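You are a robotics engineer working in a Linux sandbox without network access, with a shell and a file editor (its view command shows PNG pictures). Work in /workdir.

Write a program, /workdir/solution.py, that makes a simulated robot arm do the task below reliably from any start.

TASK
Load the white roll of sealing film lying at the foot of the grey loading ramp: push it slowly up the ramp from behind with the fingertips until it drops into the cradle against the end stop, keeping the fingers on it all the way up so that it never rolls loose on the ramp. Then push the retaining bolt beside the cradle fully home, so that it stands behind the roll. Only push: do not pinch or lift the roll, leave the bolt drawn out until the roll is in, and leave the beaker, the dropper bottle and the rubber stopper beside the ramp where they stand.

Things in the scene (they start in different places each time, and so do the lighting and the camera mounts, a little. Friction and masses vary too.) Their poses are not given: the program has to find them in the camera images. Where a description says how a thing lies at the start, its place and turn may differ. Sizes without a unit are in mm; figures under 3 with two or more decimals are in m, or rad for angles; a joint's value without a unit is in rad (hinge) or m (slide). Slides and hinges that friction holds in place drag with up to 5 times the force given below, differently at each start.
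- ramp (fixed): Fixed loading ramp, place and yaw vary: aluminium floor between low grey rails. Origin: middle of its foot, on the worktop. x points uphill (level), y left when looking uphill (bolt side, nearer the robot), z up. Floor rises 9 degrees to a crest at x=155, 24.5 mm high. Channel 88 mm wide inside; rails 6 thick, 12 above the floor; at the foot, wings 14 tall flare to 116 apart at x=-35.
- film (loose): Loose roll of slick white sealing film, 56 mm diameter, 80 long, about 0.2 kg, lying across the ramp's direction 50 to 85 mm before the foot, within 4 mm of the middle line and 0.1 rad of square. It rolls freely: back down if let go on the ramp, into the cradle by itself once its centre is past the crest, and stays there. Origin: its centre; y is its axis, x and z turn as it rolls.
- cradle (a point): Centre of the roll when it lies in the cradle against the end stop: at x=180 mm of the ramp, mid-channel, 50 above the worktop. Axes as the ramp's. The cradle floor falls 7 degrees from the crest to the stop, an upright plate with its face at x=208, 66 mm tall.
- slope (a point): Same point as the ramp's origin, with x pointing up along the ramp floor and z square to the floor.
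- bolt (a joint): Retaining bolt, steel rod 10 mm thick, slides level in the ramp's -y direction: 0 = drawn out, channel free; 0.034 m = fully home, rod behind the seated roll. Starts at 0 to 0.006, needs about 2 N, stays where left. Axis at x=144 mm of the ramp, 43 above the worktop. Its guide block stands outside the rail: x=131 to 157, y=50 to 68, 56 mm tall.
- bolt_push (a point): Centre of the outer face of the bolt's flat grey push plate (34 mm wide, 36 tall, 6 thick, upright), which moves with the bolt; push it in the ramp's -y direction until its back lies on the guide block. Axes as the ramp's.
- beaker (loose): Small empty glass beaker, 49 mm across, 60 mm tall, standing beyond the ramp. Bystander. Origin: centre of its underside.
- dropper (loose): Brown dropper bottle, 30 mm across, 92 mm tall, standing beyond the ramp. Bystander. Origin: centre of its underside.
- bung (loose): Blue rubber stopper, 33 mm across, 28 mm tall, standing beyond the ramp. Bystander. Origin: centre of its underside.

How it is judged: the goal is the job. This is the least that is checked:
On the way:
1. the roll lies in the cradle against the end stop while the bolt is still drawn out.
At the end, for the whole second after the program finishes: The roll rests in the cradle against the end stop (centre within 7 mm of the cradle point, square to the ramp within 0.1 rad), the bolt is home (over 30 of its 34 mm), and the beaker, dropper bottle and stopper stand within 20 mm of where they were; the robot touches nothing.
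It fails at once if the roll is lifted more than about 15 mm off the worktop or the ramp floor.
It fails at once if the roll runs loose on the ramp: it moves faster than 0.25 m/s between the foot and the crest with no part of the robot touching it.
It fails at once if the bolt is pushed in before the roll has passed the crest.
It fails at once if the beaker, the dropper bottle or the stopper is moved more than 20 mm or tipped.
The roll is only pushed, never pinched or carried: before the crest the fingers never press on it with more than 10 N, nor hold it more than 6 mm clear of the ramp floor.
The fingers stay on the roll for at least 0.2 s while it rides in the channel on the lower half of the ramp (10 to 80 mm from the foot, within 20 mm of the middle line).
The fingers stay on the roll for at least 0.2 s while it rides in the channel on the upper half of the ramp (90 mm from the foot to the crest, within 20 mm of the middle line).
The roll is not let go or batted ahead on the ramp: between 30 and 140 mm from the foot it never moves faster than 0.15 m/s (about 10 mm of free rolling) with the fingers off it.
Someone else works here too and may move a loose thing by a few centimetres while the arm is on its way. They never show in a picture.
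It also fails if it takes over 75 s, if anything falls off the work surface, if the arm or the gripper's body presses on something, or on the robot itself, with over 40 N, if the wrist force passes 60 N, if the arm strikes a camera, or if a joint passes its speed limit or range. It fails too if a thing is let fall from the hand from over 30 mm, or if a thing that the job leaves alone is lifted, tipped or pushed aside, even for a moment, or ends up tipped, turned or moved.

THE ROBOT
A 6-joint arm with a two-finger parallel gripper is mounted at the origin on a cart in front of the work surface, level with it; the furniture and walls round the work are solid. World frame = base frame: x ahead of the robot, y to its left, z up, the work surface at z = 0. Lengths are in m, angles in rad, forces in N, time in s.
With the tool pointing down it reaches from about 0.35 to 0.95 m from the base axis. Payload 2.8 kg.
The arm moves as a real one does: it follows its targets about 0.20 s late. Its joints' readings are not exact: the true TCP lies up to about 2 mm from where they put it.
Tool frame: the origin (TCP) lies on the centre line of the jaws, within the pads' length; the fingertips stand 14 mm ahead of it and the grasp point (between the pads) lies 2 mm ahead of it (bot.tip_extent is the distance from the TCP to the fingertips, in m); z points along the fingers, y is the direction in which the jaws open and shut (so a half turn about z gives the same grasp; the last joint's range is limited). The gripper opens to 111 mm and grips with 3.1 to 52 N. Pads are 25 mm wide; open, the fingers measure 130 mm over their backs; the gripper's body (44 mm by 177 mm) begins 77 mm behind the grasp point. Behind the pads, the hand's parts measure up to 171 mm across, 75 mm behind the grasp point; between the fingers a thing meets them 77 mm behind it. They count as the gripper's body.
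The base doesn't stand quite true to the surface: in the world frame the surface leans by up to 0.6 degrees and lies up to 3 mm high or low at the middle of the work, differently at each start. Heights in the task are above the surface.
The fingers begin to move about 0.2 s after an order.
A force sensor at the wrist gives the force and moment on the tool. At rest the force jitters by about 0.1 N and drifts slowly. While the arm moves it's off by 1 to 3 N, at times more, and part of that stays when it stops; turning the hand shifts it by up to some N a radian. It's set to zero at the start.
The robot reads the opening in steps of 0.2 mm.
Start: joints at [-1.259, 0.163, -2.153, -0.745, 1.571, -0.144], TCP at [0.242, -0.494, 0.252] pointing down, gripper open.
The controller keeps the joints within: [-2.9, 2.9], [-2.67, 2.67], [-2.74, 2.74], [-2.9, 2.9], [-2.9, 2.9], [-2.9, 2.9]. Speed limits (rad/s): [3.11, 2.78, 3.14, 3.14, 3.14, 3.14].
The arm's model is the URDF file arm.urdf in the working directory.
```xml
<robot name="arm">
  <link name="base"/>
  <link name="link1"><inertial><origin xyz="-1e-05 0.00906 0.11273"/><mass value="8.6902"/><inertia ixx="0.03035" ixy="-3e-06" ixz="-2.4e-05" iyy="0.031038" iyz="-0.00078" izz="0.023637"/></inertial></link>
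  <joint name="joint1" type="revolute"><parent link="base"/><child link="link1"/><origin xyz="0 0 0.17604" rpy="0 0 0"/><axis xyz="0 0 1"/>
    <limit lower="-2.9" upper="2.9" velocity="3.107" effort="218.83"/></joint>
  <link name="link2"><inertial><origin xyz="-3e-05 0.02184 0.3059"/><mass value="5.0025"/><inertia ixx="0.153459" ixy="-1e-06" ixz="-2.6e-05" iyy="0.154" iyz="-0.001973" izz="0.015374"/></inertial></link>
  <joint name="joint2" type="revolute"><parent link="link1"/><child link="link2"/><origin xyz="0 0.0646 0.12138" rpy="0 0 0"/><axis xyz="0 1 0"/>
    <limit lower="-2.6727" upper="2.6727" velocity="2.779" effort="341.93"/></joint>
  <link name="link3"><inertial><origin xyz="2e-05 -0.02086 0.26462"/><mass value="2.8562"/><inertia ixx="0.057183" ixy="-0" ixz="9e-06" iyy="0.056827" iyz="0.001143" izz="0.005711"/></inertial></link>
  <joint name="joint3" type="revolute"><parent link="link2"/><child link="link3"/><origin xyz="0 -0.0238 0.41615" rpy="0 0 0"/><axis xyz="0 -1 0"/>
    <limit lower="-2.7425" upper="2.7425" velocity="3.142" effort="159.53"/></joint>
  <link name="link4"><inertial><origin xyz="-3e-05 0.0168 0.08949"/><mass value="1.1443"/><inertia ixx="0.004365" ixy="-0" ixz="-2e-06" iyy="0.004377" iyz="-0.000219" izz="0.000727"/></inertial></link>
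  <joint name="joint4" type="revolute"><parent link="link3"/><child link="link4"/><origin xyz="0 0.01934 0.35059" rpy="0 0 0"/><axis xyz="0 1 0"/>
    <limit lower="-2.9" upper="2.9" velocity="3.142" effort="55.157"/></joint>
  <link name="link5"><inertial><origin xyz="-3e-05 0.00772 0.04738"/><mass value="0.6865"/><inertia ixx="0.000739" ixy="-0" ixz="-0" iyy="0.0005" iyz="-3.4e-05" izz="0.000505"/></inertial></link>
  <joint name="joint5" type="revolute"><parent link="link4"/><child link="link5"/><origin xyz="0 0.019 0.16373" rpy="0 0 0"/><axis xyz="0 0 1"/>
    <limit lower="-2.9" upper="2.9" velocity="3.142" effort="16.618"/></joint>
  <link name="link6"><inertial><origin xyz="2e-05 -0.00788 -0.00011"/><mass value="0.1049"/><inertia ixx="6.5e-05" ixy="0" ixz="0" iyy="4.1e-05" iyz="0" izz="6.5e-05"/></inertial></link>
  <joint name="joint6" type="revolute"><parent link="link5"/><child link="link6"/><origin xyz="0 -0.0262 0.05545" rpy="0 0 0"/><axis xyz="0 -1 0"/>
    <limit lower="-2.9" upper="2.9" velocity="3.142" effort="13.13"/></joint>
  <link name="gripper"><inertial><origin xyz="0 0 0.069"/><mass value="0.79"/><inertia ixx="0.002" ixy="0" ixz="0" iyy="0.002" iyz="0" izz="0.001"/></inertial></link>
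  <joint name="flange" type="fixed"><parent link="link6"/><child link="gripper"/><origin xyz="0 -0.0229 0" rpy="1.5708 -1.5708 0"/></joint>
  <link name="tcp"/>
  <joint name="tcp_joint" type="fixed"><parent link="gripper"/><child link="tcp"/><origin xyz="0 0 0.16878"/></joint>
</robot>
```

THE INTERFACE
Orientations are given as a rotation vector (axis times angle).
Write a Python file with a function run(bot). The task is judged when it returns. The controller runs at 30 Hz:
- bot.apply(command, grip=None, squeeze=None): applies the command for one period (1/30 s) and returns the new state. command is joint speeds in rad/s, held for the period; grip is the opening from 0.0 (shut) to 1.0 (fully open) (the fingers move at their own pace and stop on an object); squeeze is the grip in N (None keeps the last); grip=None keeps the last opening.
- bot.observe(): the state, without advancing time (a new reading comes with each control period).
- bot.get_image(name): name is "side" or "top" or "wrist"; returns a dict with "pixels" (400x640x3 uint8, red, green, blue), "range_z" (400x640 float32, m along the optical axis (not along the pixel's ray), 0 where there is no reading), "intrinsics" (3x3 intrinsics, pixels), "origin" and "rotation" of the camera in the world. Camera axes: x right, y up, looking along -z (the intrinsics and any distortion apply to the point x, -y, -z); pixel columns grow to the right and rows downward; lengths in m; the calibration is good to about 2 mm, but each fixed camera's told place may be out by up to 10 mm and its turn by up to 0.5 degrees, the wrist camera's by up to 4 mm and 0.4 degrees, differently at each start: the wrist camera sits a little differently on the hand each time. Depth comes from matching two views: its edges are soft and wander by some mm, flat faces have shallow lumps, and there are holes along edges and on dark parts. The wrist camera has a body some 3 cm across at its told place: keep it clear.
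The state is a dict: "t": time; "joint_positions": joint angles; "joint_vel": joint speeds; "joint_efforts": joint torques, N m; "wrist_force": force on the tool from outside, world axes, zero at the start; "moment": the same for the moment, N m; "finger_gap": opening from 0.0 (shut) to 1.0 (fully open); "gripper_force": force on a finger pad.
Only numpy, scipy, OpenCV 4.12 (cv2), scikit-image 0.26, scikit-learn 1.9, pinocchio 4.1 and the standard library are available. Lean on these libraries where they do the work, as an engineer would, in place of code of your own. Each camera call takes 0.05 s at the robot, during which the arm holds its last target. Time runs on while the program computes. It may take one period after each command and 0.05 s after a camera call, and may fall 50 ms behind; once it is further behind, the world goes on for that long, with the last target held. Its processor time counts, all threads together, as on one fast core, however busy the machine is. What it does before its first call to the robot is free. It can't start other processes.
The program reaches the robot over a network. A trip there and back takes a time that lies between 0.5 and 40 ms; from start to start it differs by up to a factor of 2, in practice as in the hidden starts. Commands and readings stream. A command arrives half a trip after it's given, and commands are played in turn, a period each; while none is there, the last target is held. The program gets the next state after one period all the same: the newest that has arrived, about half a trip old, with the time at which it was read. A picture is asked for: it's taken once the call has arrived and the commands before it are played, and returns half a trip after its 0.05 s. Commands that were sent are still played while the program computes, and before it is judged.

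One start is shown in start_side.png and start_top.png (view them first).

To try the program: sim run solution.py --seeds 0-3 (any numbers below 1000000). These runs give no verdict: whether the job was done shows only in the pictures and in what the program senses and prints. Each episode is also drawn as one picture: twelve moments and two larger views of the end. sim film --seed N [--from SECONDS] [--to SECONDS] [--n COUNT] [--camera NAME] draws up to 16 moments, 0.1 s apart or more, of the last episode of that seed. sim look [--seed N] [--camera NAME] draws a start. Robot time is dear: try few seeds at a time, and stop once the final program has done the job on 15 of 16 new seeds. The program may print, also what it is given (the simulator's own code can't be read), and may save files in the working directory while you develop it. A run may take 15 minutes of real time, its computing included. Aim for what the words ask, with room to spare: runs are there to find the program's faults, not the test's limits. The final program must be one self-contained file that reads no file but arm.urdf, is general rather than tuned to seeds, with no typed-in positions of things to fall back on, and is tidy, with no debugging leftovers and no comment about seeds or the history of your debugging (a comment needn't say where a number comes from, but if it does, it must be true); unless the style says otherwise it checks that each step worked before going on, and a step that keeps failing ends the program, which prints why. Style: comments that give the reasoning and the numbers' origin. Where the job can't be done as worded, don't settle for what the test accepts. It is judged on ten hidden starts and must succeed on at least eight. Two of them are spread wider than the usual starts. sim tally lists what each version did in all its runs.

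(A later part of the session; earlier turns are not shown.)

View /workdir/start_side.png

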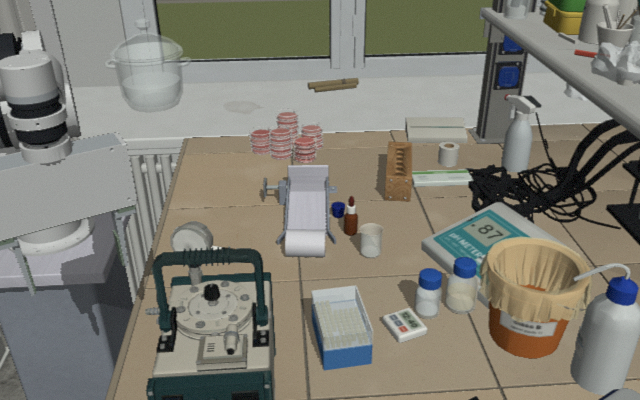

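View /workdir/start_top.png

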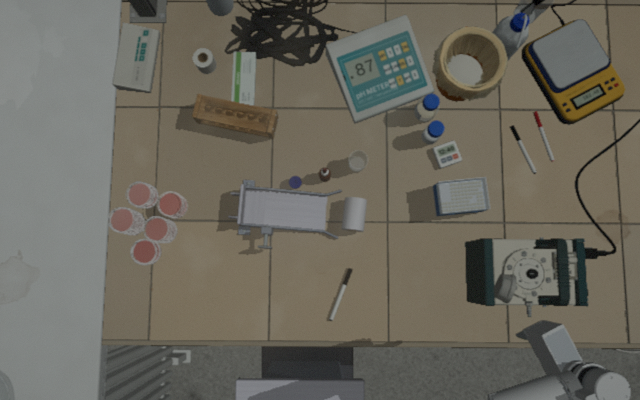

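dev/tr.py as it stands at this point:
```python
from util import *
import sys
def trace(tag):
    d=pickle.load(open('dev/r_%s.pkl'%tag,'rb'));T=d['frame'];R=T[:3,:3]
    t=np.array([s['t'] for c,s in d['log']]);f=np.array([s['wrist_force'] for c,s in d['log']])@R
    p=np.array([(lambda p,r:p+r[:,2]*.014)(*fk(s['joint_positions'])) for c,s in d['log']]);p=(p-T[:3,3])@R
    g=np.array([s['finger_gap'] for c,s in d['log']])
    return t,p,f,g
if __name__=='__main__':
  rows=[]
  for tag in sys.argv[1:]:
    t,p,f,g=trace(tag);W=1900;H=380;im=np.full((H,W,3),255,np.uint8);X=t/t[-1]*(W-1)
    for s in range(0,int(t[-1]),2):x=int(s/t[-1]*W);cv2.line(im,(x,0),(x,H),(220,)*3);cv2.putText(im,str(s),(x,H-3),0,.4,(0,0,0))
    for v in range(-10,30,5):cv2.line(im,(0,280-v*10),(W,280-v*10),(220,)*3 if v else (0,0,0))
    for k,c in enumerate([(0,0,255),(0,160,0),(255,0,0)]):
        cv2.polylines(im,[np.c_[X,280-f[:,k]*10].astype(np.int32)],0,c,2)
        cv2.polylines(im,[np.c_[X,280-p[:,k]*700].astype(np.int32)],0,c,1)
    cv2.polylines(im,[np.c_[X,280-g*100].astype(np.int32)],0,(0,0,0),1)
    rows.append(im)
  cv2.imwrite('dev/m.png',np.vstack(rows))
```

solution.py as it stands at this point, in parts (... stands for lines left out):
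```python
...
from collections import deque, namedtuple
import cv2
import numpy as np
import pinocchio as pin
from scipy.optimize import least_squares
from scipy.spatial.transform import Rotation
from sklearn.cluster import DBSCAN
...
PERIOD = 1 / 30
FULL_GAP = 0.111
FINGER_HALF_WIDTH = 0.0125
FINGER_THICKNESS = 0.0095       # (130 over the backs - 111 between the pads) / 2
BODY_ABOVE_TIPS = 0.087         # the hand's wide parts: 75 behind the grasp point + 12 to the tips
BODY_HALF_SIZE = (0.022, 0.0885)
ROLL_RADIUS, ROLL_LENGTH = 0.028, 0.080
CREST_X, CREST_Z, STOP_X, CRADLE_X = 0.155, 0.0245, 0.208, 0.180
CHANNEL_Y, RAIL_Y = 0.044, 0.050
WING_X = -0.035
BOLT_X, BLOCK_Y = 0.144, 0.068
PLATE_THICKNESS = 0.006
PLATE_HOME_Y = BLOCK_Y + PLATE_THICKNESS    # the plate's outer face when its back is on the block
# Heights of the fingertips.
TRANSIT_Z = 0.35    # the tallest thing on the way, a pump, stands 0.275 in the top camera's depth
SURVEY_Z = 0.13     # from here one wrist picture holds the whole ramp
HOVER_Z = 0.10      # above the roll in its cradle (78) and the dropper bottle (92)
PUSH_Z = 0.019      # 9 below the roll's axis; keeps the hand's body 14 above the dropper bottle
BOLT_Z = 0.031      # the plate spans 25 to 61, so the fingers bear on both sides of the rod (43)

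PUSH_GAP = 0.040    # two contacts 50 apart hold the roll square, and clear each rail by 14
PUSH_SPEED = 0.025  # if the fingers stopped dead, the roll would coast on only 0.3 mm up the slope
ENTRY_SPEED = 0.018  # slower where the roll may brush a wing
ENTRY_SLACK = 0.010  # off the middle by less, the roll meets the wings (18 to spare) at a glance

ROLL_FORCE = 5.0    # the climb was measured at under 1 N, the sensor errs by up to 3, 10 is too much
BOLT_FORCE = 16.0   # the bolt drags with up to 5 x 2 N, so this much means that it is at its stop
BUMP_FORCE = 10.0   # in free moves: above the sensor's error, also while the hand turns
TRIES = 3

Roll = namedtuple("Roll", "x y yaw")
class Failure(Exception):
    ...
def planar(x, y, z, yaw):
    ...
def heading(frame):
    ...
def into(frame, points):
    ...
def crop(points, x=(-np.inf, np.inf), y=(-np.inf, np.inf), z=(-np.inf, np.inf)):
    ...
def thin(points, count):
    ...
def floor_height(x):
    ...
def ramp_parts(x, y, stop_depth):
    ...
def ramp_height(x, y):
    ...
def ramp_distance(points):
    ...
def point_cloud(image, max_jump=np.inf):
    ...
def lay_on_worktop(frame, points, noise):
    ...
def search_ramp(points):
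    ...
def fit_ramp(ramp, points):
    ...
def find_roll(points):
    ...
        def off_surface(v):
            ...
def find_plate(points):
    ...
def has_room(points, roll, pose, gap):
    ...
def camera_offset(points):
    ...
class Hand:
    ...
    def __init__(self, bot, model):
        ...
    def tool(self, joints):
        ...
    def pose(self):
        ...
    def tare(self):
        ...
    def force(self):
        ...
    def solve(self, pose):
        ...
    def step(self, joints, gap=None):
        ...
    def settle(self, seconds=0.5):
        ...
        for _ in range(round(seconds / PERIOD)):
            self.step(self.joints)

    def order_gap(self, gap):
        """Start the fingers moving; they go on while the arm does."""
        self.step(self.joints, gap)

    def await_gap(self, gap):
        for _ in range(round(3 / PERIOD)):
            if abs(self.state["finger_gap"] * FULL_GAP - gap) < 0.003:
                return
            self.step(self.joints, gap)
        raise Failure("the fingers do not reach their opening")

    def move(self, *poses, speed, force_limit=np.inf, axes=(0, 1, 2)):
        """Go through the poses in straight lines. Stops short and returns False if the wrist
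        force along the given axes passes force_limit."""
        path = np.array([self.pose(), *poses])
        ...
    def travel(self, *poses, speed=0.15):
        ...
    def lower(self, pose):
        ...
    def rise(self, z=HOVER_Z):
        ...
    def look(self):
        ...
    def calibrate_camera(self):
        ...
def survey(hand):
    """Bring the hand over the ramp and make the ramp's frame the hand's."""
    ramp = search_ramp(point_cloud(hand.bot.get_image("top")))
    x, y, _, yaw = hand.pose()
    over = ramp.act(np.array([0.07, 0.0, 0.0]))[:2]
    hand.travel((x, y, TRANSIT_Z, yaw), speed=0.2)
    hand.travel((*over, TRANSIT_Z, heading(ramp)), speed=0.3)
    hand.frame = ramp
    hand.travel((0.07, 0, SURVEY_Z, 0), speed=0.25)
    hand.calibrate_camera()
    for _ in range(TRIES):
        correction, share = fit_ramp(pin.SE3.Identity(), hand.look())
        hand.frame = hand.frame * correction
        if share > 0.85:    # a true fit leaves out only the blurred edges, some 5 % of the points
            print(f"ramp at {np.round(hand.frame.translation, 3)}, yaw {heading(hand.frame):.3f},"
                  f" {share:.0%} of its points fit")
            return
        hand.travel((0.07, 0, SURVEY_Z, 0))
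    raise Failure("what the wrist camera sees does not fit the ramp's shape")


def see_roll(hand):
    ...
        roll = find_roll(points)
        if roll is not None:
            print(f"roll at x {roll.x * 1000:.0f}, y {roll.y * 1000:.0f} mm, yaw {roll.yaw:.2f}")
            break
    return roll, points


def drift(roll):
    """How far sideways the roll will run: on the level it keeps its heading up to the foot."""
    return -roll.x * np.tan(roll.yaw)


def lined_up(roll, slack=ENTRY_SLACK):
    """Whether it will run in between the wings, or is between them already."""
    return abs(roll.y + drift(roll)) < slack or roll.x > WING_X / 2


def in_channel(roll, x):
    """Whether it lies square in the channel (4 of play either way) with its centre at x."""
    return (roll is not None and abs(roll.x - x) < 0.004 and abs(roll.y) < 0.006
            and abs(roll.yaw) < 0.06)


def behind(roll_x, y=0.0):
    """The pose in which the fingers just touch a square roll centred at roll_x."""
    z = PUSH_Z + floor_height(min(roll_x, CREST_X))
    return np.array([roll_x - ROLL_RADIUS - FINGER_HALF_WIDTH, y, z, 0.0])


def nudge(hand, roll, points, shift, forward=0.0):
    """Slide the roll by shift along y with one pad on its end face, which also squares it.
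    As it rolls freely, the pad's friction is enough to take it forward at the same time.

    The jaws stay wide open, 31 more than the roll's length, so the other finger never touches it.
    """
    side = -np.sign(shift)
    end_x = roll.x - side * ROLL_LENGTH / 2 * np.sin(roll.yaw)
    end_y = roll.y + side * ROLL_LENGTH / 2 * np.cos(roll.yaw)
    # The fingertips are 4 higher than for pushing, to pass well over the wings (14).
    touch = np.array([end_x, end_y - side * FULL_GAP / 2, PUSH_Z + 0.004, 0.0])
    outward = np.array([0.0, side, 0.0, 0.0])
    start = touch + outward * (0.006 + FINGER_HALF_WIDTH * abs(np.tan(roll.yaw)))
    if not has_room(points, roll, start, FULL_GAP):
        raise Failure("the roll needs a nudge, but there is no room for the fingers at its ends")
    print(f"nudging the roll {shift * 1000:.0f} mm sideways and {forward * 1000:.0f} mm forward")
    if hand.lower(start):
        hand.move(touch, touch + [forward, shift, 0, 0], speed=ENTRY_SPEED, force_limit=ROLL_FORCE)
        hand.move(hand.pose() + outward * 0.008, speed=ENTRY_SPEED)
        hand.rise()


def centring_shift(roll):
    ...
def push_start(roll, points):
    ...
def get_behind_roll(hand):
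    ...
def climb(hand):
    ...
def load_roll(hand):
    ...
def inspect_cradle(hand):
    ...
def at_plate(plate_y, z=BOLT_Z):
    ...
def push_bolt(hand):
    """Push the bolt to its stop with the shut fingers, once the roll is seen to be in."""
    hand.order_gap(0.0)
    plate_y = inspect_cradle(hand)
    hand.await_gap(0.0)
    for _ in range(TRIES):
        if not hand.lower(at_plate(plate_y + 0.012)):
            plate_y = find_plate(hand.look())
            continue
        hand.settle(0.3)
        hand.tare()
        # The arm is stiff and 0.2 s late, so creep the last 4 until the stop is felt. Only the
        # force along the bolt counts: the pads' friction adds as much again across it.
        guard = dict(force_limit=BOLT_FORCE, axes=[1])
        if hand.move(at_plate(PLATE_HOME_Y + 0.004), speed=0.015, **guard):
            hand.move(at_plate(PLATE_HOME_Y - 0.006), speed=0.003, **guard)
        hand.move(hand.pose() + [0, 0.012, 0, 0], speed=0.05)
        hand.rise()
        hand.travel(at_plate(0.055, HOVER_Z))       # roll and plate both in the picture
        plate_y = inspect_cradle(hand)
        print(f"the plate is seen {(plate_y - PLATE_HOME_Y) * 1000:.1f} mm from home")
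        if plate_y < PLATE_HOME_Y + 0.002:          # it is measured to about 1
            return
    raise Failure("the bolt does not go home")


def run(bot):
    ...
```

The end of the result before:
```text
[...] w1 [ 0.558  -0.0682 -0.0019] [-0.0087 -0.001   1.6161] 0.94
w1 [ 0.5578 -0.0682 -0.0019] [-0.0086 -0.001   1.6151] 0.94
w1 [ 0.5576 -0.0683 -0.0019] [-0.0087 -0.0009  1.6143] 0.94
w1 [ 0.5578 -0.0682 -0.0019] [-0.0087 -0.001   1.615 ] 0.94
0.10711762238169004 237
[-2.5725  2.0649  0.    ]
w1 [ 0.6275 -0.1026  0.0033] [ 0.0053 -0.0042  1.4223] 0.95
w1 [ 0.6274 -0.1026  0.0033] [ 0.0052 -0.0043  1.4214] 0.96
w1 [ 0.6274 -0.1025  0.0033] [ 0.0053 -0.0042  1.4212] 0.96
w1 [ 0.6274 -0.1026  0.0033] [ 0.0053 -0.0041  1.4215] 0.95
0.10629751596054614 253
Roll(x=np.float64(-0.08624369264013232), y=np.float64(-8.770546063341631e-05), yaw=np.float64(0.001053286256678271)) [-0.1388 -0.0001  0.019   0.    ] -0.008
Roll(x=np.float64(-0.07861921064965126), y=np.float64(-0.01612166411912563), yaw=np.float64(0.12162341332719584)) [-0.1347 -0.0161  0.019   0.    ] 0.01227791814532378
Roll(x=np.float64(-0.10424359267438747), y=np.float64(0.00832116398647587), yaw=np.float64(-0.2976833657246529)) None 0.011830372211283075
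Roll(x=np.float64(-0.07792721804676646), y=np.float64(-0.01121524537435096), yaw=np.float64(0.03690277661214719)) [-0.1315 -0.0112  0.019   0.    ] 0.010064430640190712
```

```bash
cd /workdir; sed -i 's/if share > 0.85:    # a true fit leaves out only the blurred edges, some 5 % of the points/if share > 0.8:     # a true fit leaves out only the blurred edges, some 5 % of the points/' solution.py; (cat solution.py; echo 'CASES={627:(-.085,-.035,0.),596:(-.075,.035,.25),640:(-.112,.0,0.),558:(-.08,-.005,-.3)}'; cat dev/shove.py dev/rec.py) > dev/t3.py; sim run dev/t3.py --seeds 0-3;python3 dev/tr.py 453167 459026 435086 438565
```

View /workdir/dev/m.png

```text
seed 0: ran (59.56 s, 0.57 s of it while the program computed)
  peaks (forces smoothed over 0.04 s; joint_speed as a share of its limit): {'wrist_N': 24.92, 'joint_speed': 0.27}
  printed:
    ramp at [ 0.627 -0.102  0.003], yaw 1.421, 95% of its points fit
    roll at x -57, y 2 mm, yaw 0.04
    shoved -0.085 -0.035 0.0 t 15.1667
    roll at x -85, y -35 mm, yaw -0.00
    nudging the roll 35 mm sideways and 0 mm forward
    roll at x -86, y 0 mm, yaw 0.00
    roll at x -86, y -0 mm, yaw 0.00
    roll at x 20, y 1 mm, yaw 0.00
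    roll at x 180, y 2 mm, yaw -0.00
    roll at x 180, y 2 mm, yaw -0.00
    roll at x 181, y 2 mm, yaw -0.01
    the plate is seen -2.0 mm from home
    Done: the roll is in the cradle and the bolt is home.
    tag 453167 t 58.125
seed 1: ran (59.22 s, 0.56 s of it while the program computed)
  peaks (forces smoothed over 0.04 s; joint_speed as a share of its limit): {'wrist_N': 23.4, 'joint_speed': 0.26}
  printed:
    ramp at [ 0.596 -0.11   0.002], yaw 1.744, 96% of its points fit
    roll at x -74, y -2 mm, yaw -0.02
    shoved -0.075 0.035 0.25 t 15.2833
    roll at x -76, y 34 mm, yaw 0.25
    nudging the roll -42 mm sideways and 0 mm forward
    roll at x -78, y -10 mm, yaw 0.14
    roll at x -78, y -10 mm, yaw 0.13
    roll at x 19, y 1 mm, yaw 0.00
    roll at x 181, y 2 mm, yaw 0.00
    roll at x 180, y 2 mm, yaw 0.00
    roll at x 181, y 2 mm, yaw 0.00
    the plate is seen -1.5 mm from home
    Done: the roll is in the cradle and the bolt is home.
    tag 459026 t 57.8667
seed 2: ran (57.89 s, 0.53 s of it while the program computed)
  peaks (forces smoothed over 0.04 s; joint_speed as a share of its limit): {'wrist_N': 29.9, 'joint_speed': 0.26}
  printed:
    ramp at [ 0.64  -0.171 -0.001], yaw 1.443, 96% of its points fit
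    roll at x -64, y 0 mm, yaw -0.09
    shoved -0.112 0.0 0.0 t 15.2333
    roll at x -112, y -1 mm, yaw 0.00
    nudging the roll 8 mm sideways and 20 mm forward
    roll at x -101, y 5 mm, yaw 0.00
    roll at x -101, y 6 mm, yaw 0.00
    roll at x 20, y 4 mm, yaw -0.00
    roll at x 180, y 5 mm, yaw -0.00
    roll at x 180, y 5 mm, yaw -0.00
    roll at x 180, y 5 mm, yaw -0.00
    the plate is seen -0.2 mm from home
    Done: the roll is in the cradle and the bolt is home.
    tag 435086 t 56.5333
seed 3: ran (58.08 s, 0.72 s of it while the program computed)
  peaks (forces smoothed over 0.04 s; joint_speed as a share of its limit): {'wrist_N': 24.5, 'joint_speed': 0.27}
  printed:
    ramp at [ 0.558 -0.068 -0.002], yaw 1.615, 95% of its points fit
    roll at x -82, y -2 mm, yaw -0.07
    shoved -0.08 -0.005 -0.3 t 14.625
    roll at x -80, y -6 mm, yaw -0.30
    nudging the roll 16 mm sideways and 0 mm forward
    roll at x -86, y 12 mm, yaw -0.15
    roll at x -86, y 12 mm, yaw -0.15
    roll at x 19, y 1 mm, yaw -0.00
    roll at x 180, y 3 mm, yaw 0.00
    roll at x 180, y 2 mm, yaw -0.00
    roll at x 180, y 2 mm, yaw 0.00
    the plate is seen -1.0 mm from home
    Done: the roll is in the cradle and the bolt is home.
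    tag 438565 t 56.5917
seed 0 drawn, picture: /workdir/pics/film_28_0.png
seed 1 drawn, picture: /workdir/pics/film_28_1.png
seed 2 drawn, picture: /workdir/pics/film_28_2.png
seed 3 drawn, picture: /workdir/pics/film_28_3.png
4 run
```

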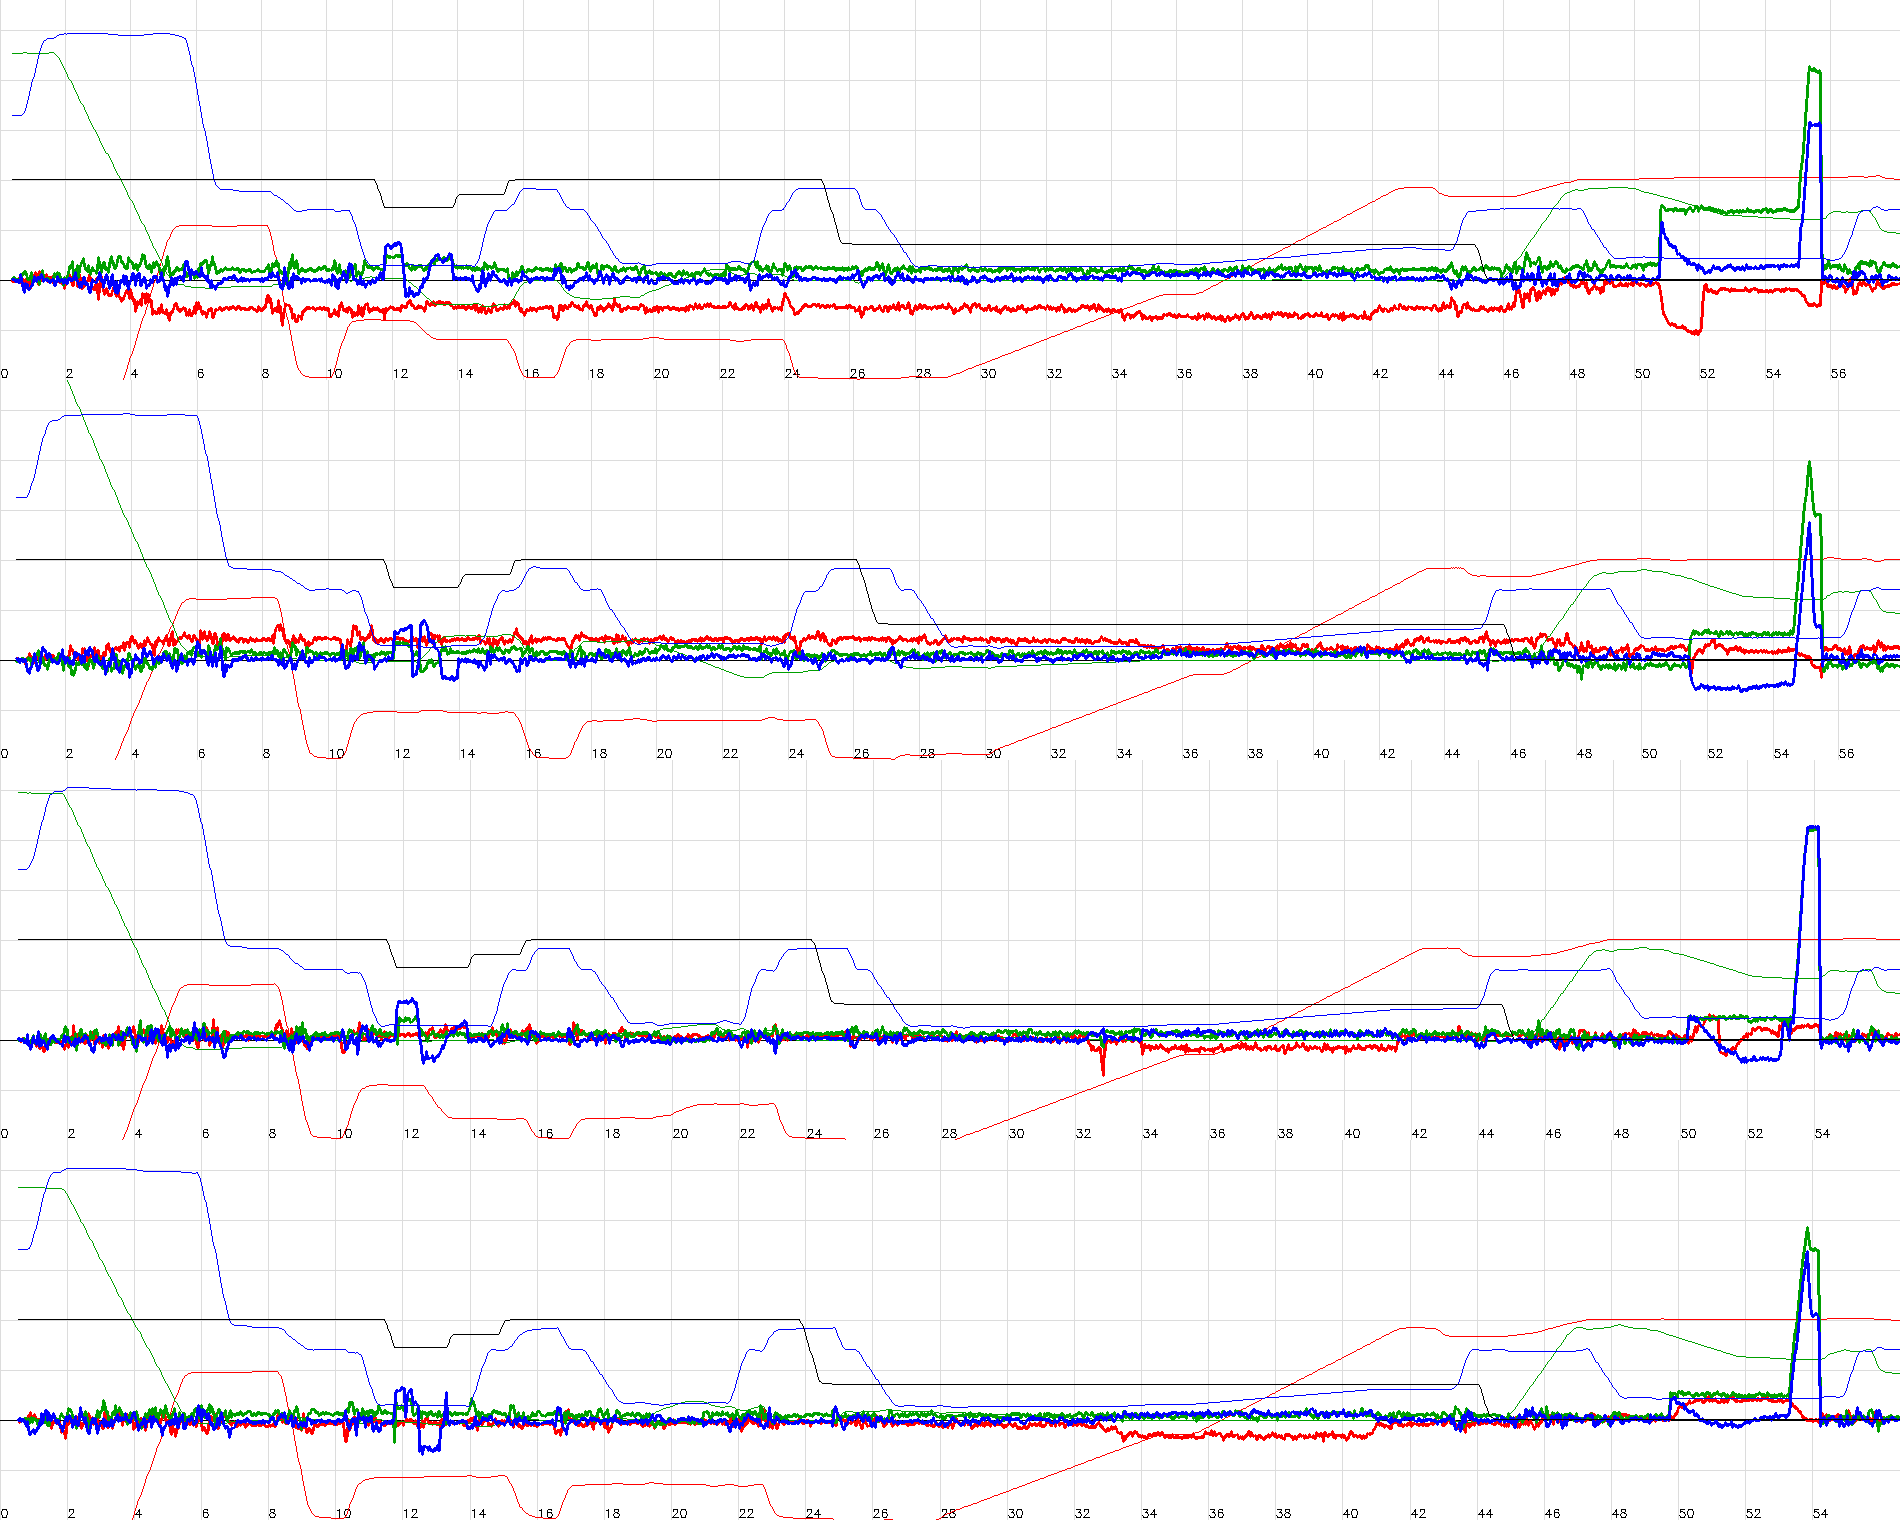

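```bash
cd /workdir; cat > dev/wing.py <<'E'

def lined_up(roll,slack=0):return True
def load_roll(hand):
    key=int(round(hand.frame.translation[0]*1000))
    for dx,dy,dyaw in min(CASES.items(),key=lambda kv:abs(kv[0]-key))[1]:
        hand.order_gap(FULL_GAP)
        hand.travel((-0.14,0,HOVER_Z,0),speed=.25);r,_=see_roll(hand)
        hand.travel((r.x,r.y,HOVER_Z,r.yaw),(r.x,r.y,.02,r.yaw))
        hand.bot.apply(np.zeros(6),grip=0.6,squeeze=3.1);hand.settle(.7)
        hand.move((dx,dy,.02,dyaw),speed=.06);hand.settle(.3)
        hand.order_gap(.095);hand.settle(.4);hand.rise(.08);hand.bot.apply(np.zeros(6),squeeze=20)
        get_behind_roll(hand);start=hand.pose();hand.tare();n=len(hand.bot.log)
        ok=hand.move(behind(0.0), behind(0.02), speed=ENTRY_SPEED, force_limit=ROLL_FORCE)
        f=np.array([s['wrist_force'] for c,s in hand.bot.log[n:]])-hand.force_zero
        print('ENTRY',dx,dy,dyaw,ok,'peak',np.linalg.norm(f,axis=1).max().round(1));see_roll(hand)
        on_slope = hand.pose()[0] > behind(0.0)[0]
        hand.move(*([behind(0.0)] if on_slope else []), start, speed=PUSH_SPEED);hand.rise()
def push_bolt(hand):pass
E
(cat solution.py; echo 'CASES={596:[(-.06,.009,0),(-.06,-.009,0),(-.06,.003,.11)],640:[(-.06,.009,0),(-.06,-.009,0),(-.06,-.003,-.11)]}'; cat dev/wing.py dev/rec.py) > dev/t4.py; sim run dev/t4.py --seeds 1-2;python3 dev/tr.py 459026 435086
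```

View /workdir/dev/m.png

```text
seed 1: stopped at 75.00 s: out of time (75.0 s, 0.42 s of it while the program computed)
  peaks (forces smoothed over 0.04 s; joint_speed as a share of its limit): {'wrist_N': 7.06, 'joint_speed': 0.26}
  printed:
    ramp at [ 0.596 -0.11   0.002], yaw 1.744, 96% of its points fit
    roll at x -74, y -2 mm, yaw -0.02
    roll at x -62, y 8 mm, yaw 0.00
    roll at x -61, y 9 mm, yaw 0.00
    ENTRY -0.06 0.009 0 True peak 3.2
    roll at x 20, y 3 mm, yaw 0.00
    roll at x -5, y 2 mm, yaw 0.00
    roll at x -60, y -10 mm, yaw -0.00
    roll at x -60, y -10 mm, yaw 0.00
    ENTRY -0.06 -0.009 0 True peak 5.1
    roll at x 19, y -4 mm, yaw 0.00
    roll at x -4, y -5 mm, yaw 0.00
    roll at x -55, y 3 mm, yaw 0.11
    roll at x -55, y 3 mm, yaw 0.11
    ENTRY -0.06 0.003 0.11 True peak 3.1
    roll at x 19, y 3 mm, yaw 0.01
    tag 459026 t 74.9917
seed 2: stopped at 75.00 s: out of time (75.0 s, 0.21 s of it while the program computed)
  peaks (forces smoothed over 0.04 s; joint_speed as a share of its limit): {'wrist_N': 7.1, 'joint_speed': 0.21}
  printed:
    ramp at [ 0.64  -0.171 -0.001], yaw 1.440, 96% of its points fit
    roll at x -64, y -0 mm, yaw -0.09
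    roll at x -61, y 7 mm, yaw -0.00
    roll at x -60, y 8 mm, yaw -0.00
    ENTRY -0.06 0.009 0 True peak 5.4
    roll at x 19, y 3 mm, yaw -0.00
    roll at x -6, y 1 mm, yaw 0.00
    roll at x -59, y -11 mm, yaw -0.00
    roll at x -59, y -10 mm, yaw -0.00
    ENTRY -0.06 -0.009 0 True peak 5.5
    roll at x 19, y -4 mm, yaw -0.00
    roll at x -5, y -6 mm, yaw -0.00
    roll at x -51, y -5 mm, yaw -0.04
    roll at x -51, y -4 mm, yaw -0.04
    ENTRY -0.06 -0.003 -0.11 True peak 1.7
    roll at x 19, y -4 mm, yaw -0.00
    tag 435086 t 74.975
seed 1 drawn, picture: /workdir/pics/film_30_1.png
seed 2 drawn, picture: /workdir/pics/film_30_2.png
2 run
```

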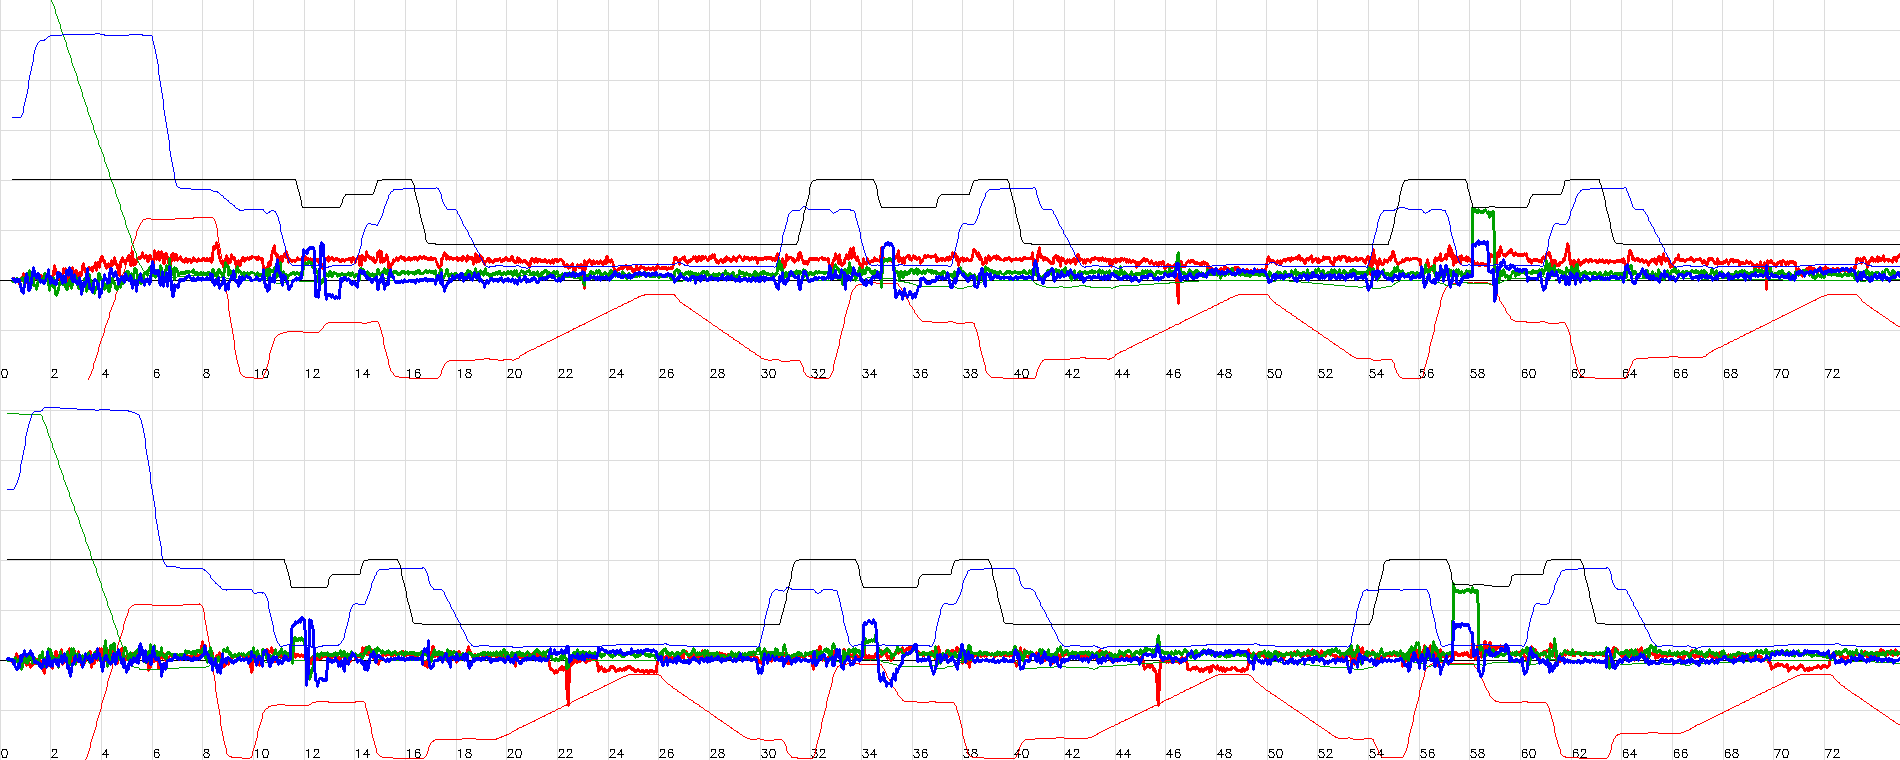

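```bash
cd /workdir; python3 - <<'E'
s=open('solution.py').read()
def rep(a,b):
    global s
    assert s.count(a)==1,a
    s=s.replace(a,b)
rep('''ENTRY_SLACK = 0.010  # off the middle by less, the roll meets the wings (18 to spare) at a glance
''','''# The channel leaves the roll 4 of play each way. The wings guide in one that is further off, but
# it then catches where they meet the rails: up to 5.5 N was measured at 10 off the middle.
CLEAN_ENTRY, WORST_ENTRY = 0.005, 0.010
''')
rep('''ENTRY_SPEED = 0.018  # slower''','''ENTRY_SPEED = 0.018     # slower''')
rep('''PUSH_GAP = 0.040    # two contacts 50 apart hold the roll square, and clear each rail by 14
PUSH_SPEED = 0.025  # if the fingers stopped dead, the roll would coast on only 0.3 mm up the slope
''','''PUSH_GAP = 0.040        # two contacts 50 apart hold the roll square, and clear each rail by 14
PUSH_SPEED = 0.025      # were the fingers to stop dead, the roll would coast only 0.3 mm uphill
''')
rep('''    def await_gap(self, gap):
        for _ in range(round(3 / PERIOD)):
            if abs(self.state["finger_gap"] * FULL_GAP - gap) < 0.003:
                return
            self.step(self.joints, gap)
''','''    def set_gap(self, gap):
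        """Hold still until the fingers are at this opening."""
        for _ in range(round(3 / PERIOD)):
            self.step(self.joints, gap)
            if abs(self.state["finger_gap"] * FULL_GAP - gap) < 0.002:
                return
''')
s=s.replace('await_gap','set_gap')
a=s.index('def drift(');b=s.index('def in_channel')
s=s[:a]+'''def miss(roll):
    """How far off the middle the roll will reach the foot: on the level it keeps its heading."""
    if roll.x > WING_X / 2:     # its front is between the rails already
        return 0.0
    return abs(roll.y - roll.x * np.tan(roll.yaw))


'''+s[b:]
rep('''    """Whether it lies square in the channel (4 of play either way) with its centre at x."""
    return (roll is not None and abs(roll.x - x) < 0.004 and abs(roll.y) < 0.006
            and abs(roll.yaw) < 0.06)''','''    """Whether it lies square in the channel with its centre at x (it is measured to about 2)."""
    return (roll is not None and abs(roll.x - x) < 0.005 and abs(roll.y) < 0.007
            and abs(roll.yaw) < 0.06)''')
a=s.index('def nudge(');b=s.index('def climb')
s=s[:a]+'''def centring_shift(roll, least):
    """The slide along y, of at least this length, that best lines the roll up with the channel."""
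    shifts = np.arange(-0.06, 0.06, 0.0005)
    shifts = shifts[np.abs(shifts) >= least]
    # The flat pad also squares the roll: in trials by some 0.008 rad per mm, up to 0.15 rad.
    turns = np.minimum(8 * np.abs(shifts), min(0.15, abs(roll.yaw))) * np.sign(roll.yaw)
    return shifts[np.argmin(np.abs(roll.y + shifts - roll.x * np.tan(roll.yaw - turns)))]


def nudge(hand, roll, points, forward):
    """Line the roll up by sliding it along its axis with one pad on its end face. As it rolls
    freely, the pad's friction can take it forward at the same time, if the slide is not too short.

    The jaws stay 16 wider than the roll, so only one finger ever touches it.
    Returns False, without moving, if there is no room for the fingers.
    """
    shift = centring_shift(roll, least=0.002 + 0.3 * forward)
    side = -np.sign(shift)
    skew = FINGER_HALF_WIDTH * abs(np.tan(roll.yaw))
    gap = min(ROLL_LENGTH / np.cos(roll.yaw) + 2 * skew + 0.016, FULL_GAP)
    end_x = roll.x - side * ROLL_LENGTH / 2 * np.sin(roll.yaw)
    end_y = roll.y + side * ROLL_LENGTH / 2 * np.cos(roll.yaw)
    # The fingertips are 4 higher than for pushing, to pass well over the wings (14).
    touch = np.array([end_x, end_y - side * gap / 2, PUSH_Z + 0.004, 0.0])
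    outward = np.array([0.0, side, 0.0, 0.0])
    start, finish = touch + outward * (0.006 + skew), touch + [forward, shift, 0, 0]
    if not all(has_room(points, roll, pose, gap) for pose in np.linspace(start, finish, 5)):
        return False
    print(f"nudging the roll {shift * 1000:.0f} mm sideways and {forward * 1000:.0f} mm forward")
    hand.set_gap(gap)
    if hand.lower(start):
        hand.move(touch, finish, speed=ENTRY_SPEED, force_limit=ROLL_FORCE)
        hand.move(hand.pose() + outward * 0.006, speed=ENTRY_SPEED)
        hand.rise()
    return True


def push_start(roll, points):
    """A free pose just behind the roll, or None. Stands off by 12, less if things are close."""
    skew = (PUSH_GAP / 2 + FINGER_THICKNESS) * abs(np.tan(roll.yaw))    # one end lies further back
    poses = [behind(roll.x - skew - standoff, roll.y) for standoff in (0.012, 0.008, 0.004)]
    return next((pose for pose in poses if has_room(points, roll, pose, PUSH_GAP)), None)


def get_behind_roll(hand):
    """Set the fingers down just behind the roll, with the roll lined up with the channel."""
    # A round costs up to 9 s, so the later ones leave more to the wings.
    for slack in [CLEAN_ENTRY] * 2 + [WORST_ENTRY] * TRIES:
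        # From here the open fingers hide nothing of the ground between the foot and 190 before it.
        hand.order_gap(FULL_GAP)
        hand.travel((-0.14, 0, SURVEY_Z, 0), speed=0.2)
        hand.set_gap(FULL_GAP)
        roll, points = see_roll(hand)
        if roll is None:
            continue
        start = push_start(roll, points)
        if start is None or miss(roll) > slack:
            # Where something stands too close behind it, 20 forward makes room for the fingers.
            if nudge(hand, roll, points, forward=0.02 if start is None else 0.0):
                continue
            if start is None or miss(roll) > WORST_ENTRY:
                raise Failure("the roll needs a nudge, but there is no room for the fingers")
        hand.set_gap(PUSH_GAP)
        if not hand.lower(start):
            continue
        # Someone may have moved the roll meanwhile, so the last word is a look from down here.
        now, _ = see_roll(hand)
        if now is not None and abs(now.y - roll.y) < 0.005 and miss(now) < miss(roll) + 0.003:
            return
        hand.rise()
    raise Failure("the roll was not found lying lined up with the ramp")


'''+s[b:]
rep('''        if plate_y < PLATE_HOME_Y + 0.002:          # it is measured to about 1''','''        if plate_y < PLATE_HOME_Y + 0.002:          # it is measured to about 2''')
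rep('''        hand.travel(at_plate(0.055, HOVER_Z))       # roll and plate both in the picture
''','''        hand.travel(at_plate(0.055, HOVER_Z))       # roll and plate both in the picture
''')
open('solution.py','w').write(s)
E
cat solution.py dev/rec.py > dev/t2.py; sim run dev/t2.py --seeds 4-11
```

```text
seed 4: ran (49.96 s, 0.48 s of it while the program computed)
  peaks (forces smoothed over 0.04 s; joint_speed as a share of its limit): {'wrist_N': 26.14, 'joint_speed': 0.27}
  printed:
    ramp at [ 0.608  0.007 -0.001], yaw 1.443, 94% of its points fit
    roll at x -64, y -2 mm, yaw -0.06
    nudging the roll 4 mm sideways and 0 mm forward
    roll at x -65, y 2 mm, yaw -0.02
    roll at x -65, y 3 mm, yaw -0.02
    roll at x 20, y 2 mm, yaw 0.01
    roll at x 180, y 3 mm, yaw 0.00
    roll at x 180, y 4 mm, yaw -0.00
    roll at x 180, y 3 mm, yaw -0.00
    the plate is seen -0.7 mm from home
    Done: the roll is in the cradle and the bolt is home.
    tag 458738 t 48.6083
seed 5: ran (51.21 s, 0.47 s of it while the program computed)
  peaks (forces smoothed over 0.04 s; joint_speed as a share of its limit): {'wrist_N': 20.53, 'joint_speed': 0.26}
  printed:
    ramp at [ 0.602 -0.086 -0.004], yaw 1.509, 94% of its points fit
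    roll at x -84, y -3 mm, yaw -0.09
    nudging the roll 7 mm sideways and 0 mm forward
    roll at x -88, y 2 mm, yaw -0.02
    roll at x -88, y 3 mm, yaw -0.02
    roll at x 20, y 3 mm, yaw -0.00
    roll at x 180, y 4 mm, yaw -0.00
    roll at x 180, y 4 mm, yaw 0.00
    roll at x 180, y 4 mm, yaw -0.00
    the plate is seen -1.1 mm from home
    Done: the roll is in the cradle and the bolt is home.
    tag 426703 t 49.7583
seed 6: ran (42.03 s, 0.61 s of it while the program computed)
  peaks (forces smoothed over 0.04 s; joint_speed as a share of its limit): {'wrist_N': 27.35, 'joint_speed': 0.27}
  printed:
    ramp at [ 0.587 -0.06   0.005], yaw 1.544, 95% of its points fit
    roll at x -51, y -0 mm, yaw -0.03
    roll at x -51, y -0 mm, yaw -0.03
    roll at x 19, y -1 mm, yaw 0.00
    roll at x 180, y 1 mm, yaw -0.00
    roll at x 180, y 1 mm, yaw -0.00
    roll at x 180, y 1 mm, yaw 0.00
    the plate is seen -0.9 mm from home
    Done: the roll is in the cradle and the bolt is home.
    tag 442378 t 40.5083
seed 7: ran (50.25 s, 0.47 s of it while the program computed)
  peaks (forces smoothed over 0.04 s; joint_speed as a share of its limit): {'wrist_N': 27.35, 'joint_speed': 0.27}
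  printed:
    ramp at [ 0.596 -0.062  0.001], yaw 1.494, 94% of its points fit
    roll at x -75, y 2 mm, yaw 0.07
    nudging the roll -4 mm sideways and 0 mm forward
    roll at x -76, y -4 mm, yaw 0.03
    roll at x -75, y -3 mm, yaw 0.03
    roll at x 20, y -1 mm, yaw 0.00
    roll at x 180, y 1 mm, yaw -0.00
    roll at x 180, y 1 mm, yaw -0.00
    roll at x 180, y 0 mm, yaw 0.00
    the plate is seen -1.3 mm from home
    Done: the roll is in the cradle and the bolt is home.
    tag 441706 t 48.9
seed 8: ran (42.26 s, 0.8 s of it while the program computed)
  peaks (forces smoothed over 0.04 s; joint_speed as a share of its limit): {'wrist_N': 25.46, 'joint_speed': 0.28}
  printed:
    ramp at [ 0.552 -0.077  0.   ], yaw 1.685, 95% of its points fit
    roll at x -55, y -3 mm, yaw -0.02
    roll at x -55, y -2 mm, yaw -0.03
    roll at x 20, y -2 mm, yaw -0.00
    roll at x 180, y -1 mm, yaw -0.00
    roll at x 180, y -1 mm, yaw -0.00
    roll at x 179, y -1 mm, yaw -0.00
    the plate is seen 0.0 mm from home
    Done: the roll is in the cradle and the bolt is home.
    tag 430039 t 40.7917
seed 9: ran (50.03 s, 0.65 s of it while the program computed)
  peaks (forces smoothed over 0.04 s; joint_speed as a share of its limit): {'wrist_N': 29.82, 'joint_speed': 0.25}
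  printed:
    ramp at [ 0.654 -0.114 -0.   ], yaw 1.683, 95% of its points fit
    roll at x -61, y 1 mm, yaw 0.09
    nudging the roll -4 mm sideways and 0 mm forward
    roll at x -61, y -5 mm, yaw 0.04
    roll at x -61, y -4 mm, yaw 0.04
    roll at x 20, y -1 mm, yaw 0.00
    roll at x 180, y 1 mm, yaw -0.00
    roll at x 180, y 0 mm, yaw 0.00
    roll at x 179, y -0 mm, yaw -0.00
    the plate is seen -0.7 mm from home
    Done: the roll is in the cradle and the bolt is home.
    tag 435899 t 48.675
seed 10: ran (43.33 s, 0.43 s of it while the program computed)
  peaks (forces smoothed over 0.04 s; joint_speed as a share of its limit): {'wrist_N': 23.23, 'joint_speed': 0.26}
  printed:
    ramp at [ 0.556 -0.112 -0.   ], yaw 1.465, 96% of its points fit
    roll at x -67, y -4 mm, yaw 0.07
    roll at x -67, y -4 mm, yaw 0.07
    roll at x 20, y 0 mm, yaw 0.00
    roll at x 180, y 2 mm, yaw 0.00
    roll at x 180, y 2 mm, yaw 0.00
    roll at x 181, y 1 mm, yaw 0.00
    the plate is seen -1.2 mm from home
    Done: the roll is in the cradle and the bolt is home.
    tag 448829 t 41.975
seed 11: ran (43.4 s, 0.57 s of it while the program computed)
  peaks (forces smoothed over 0.04 s; joint_speed as a share of its limit): {'wrist_N': 22.86, 'joint_speed': 0.27}
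  printed:
    ramp at [ 0.564 -0.141 -0.003], yaw 1.421, 95% of its points fit
    roll at x -80, y 1 mm, yaw -0.07
    roll at x -80, y 3 mm, yaw -0.08
    roll at x 19, y -1 mm, yaw -0.00
    roll at x 180, y -0 mm, yaw 0.00
    roll at x 180, y -1 mm, yaw -0.00
    roll at x 180, y -0 mm, yaw -0.01
    the plate is seen 0.4 mm from home
    Done: the roll is in the cradle and the bolt is home.
    tag 419896 t 41.9917
seed 4 drawn, picture: /workdir/pics/film_38_4.png
seed 5 drawn, picture: /workdir/pics/film_38_5.png
seed 6 drawn, picture: /workdir/pics/film_38_6.png
seed 7 drawn, picture: /workdir/pics/film_38_7.png
seed 8 drawn, picture: /workdir/pics/film_38_8.png
seed 9 drawn, picture: /workdir/pics/film_38_9.png
seed 10 drawn, picture: /workdir/pics/film_38_10.png
seed 11 drawn, picture: /workdir/pics/film_38_11.png
8 run
```

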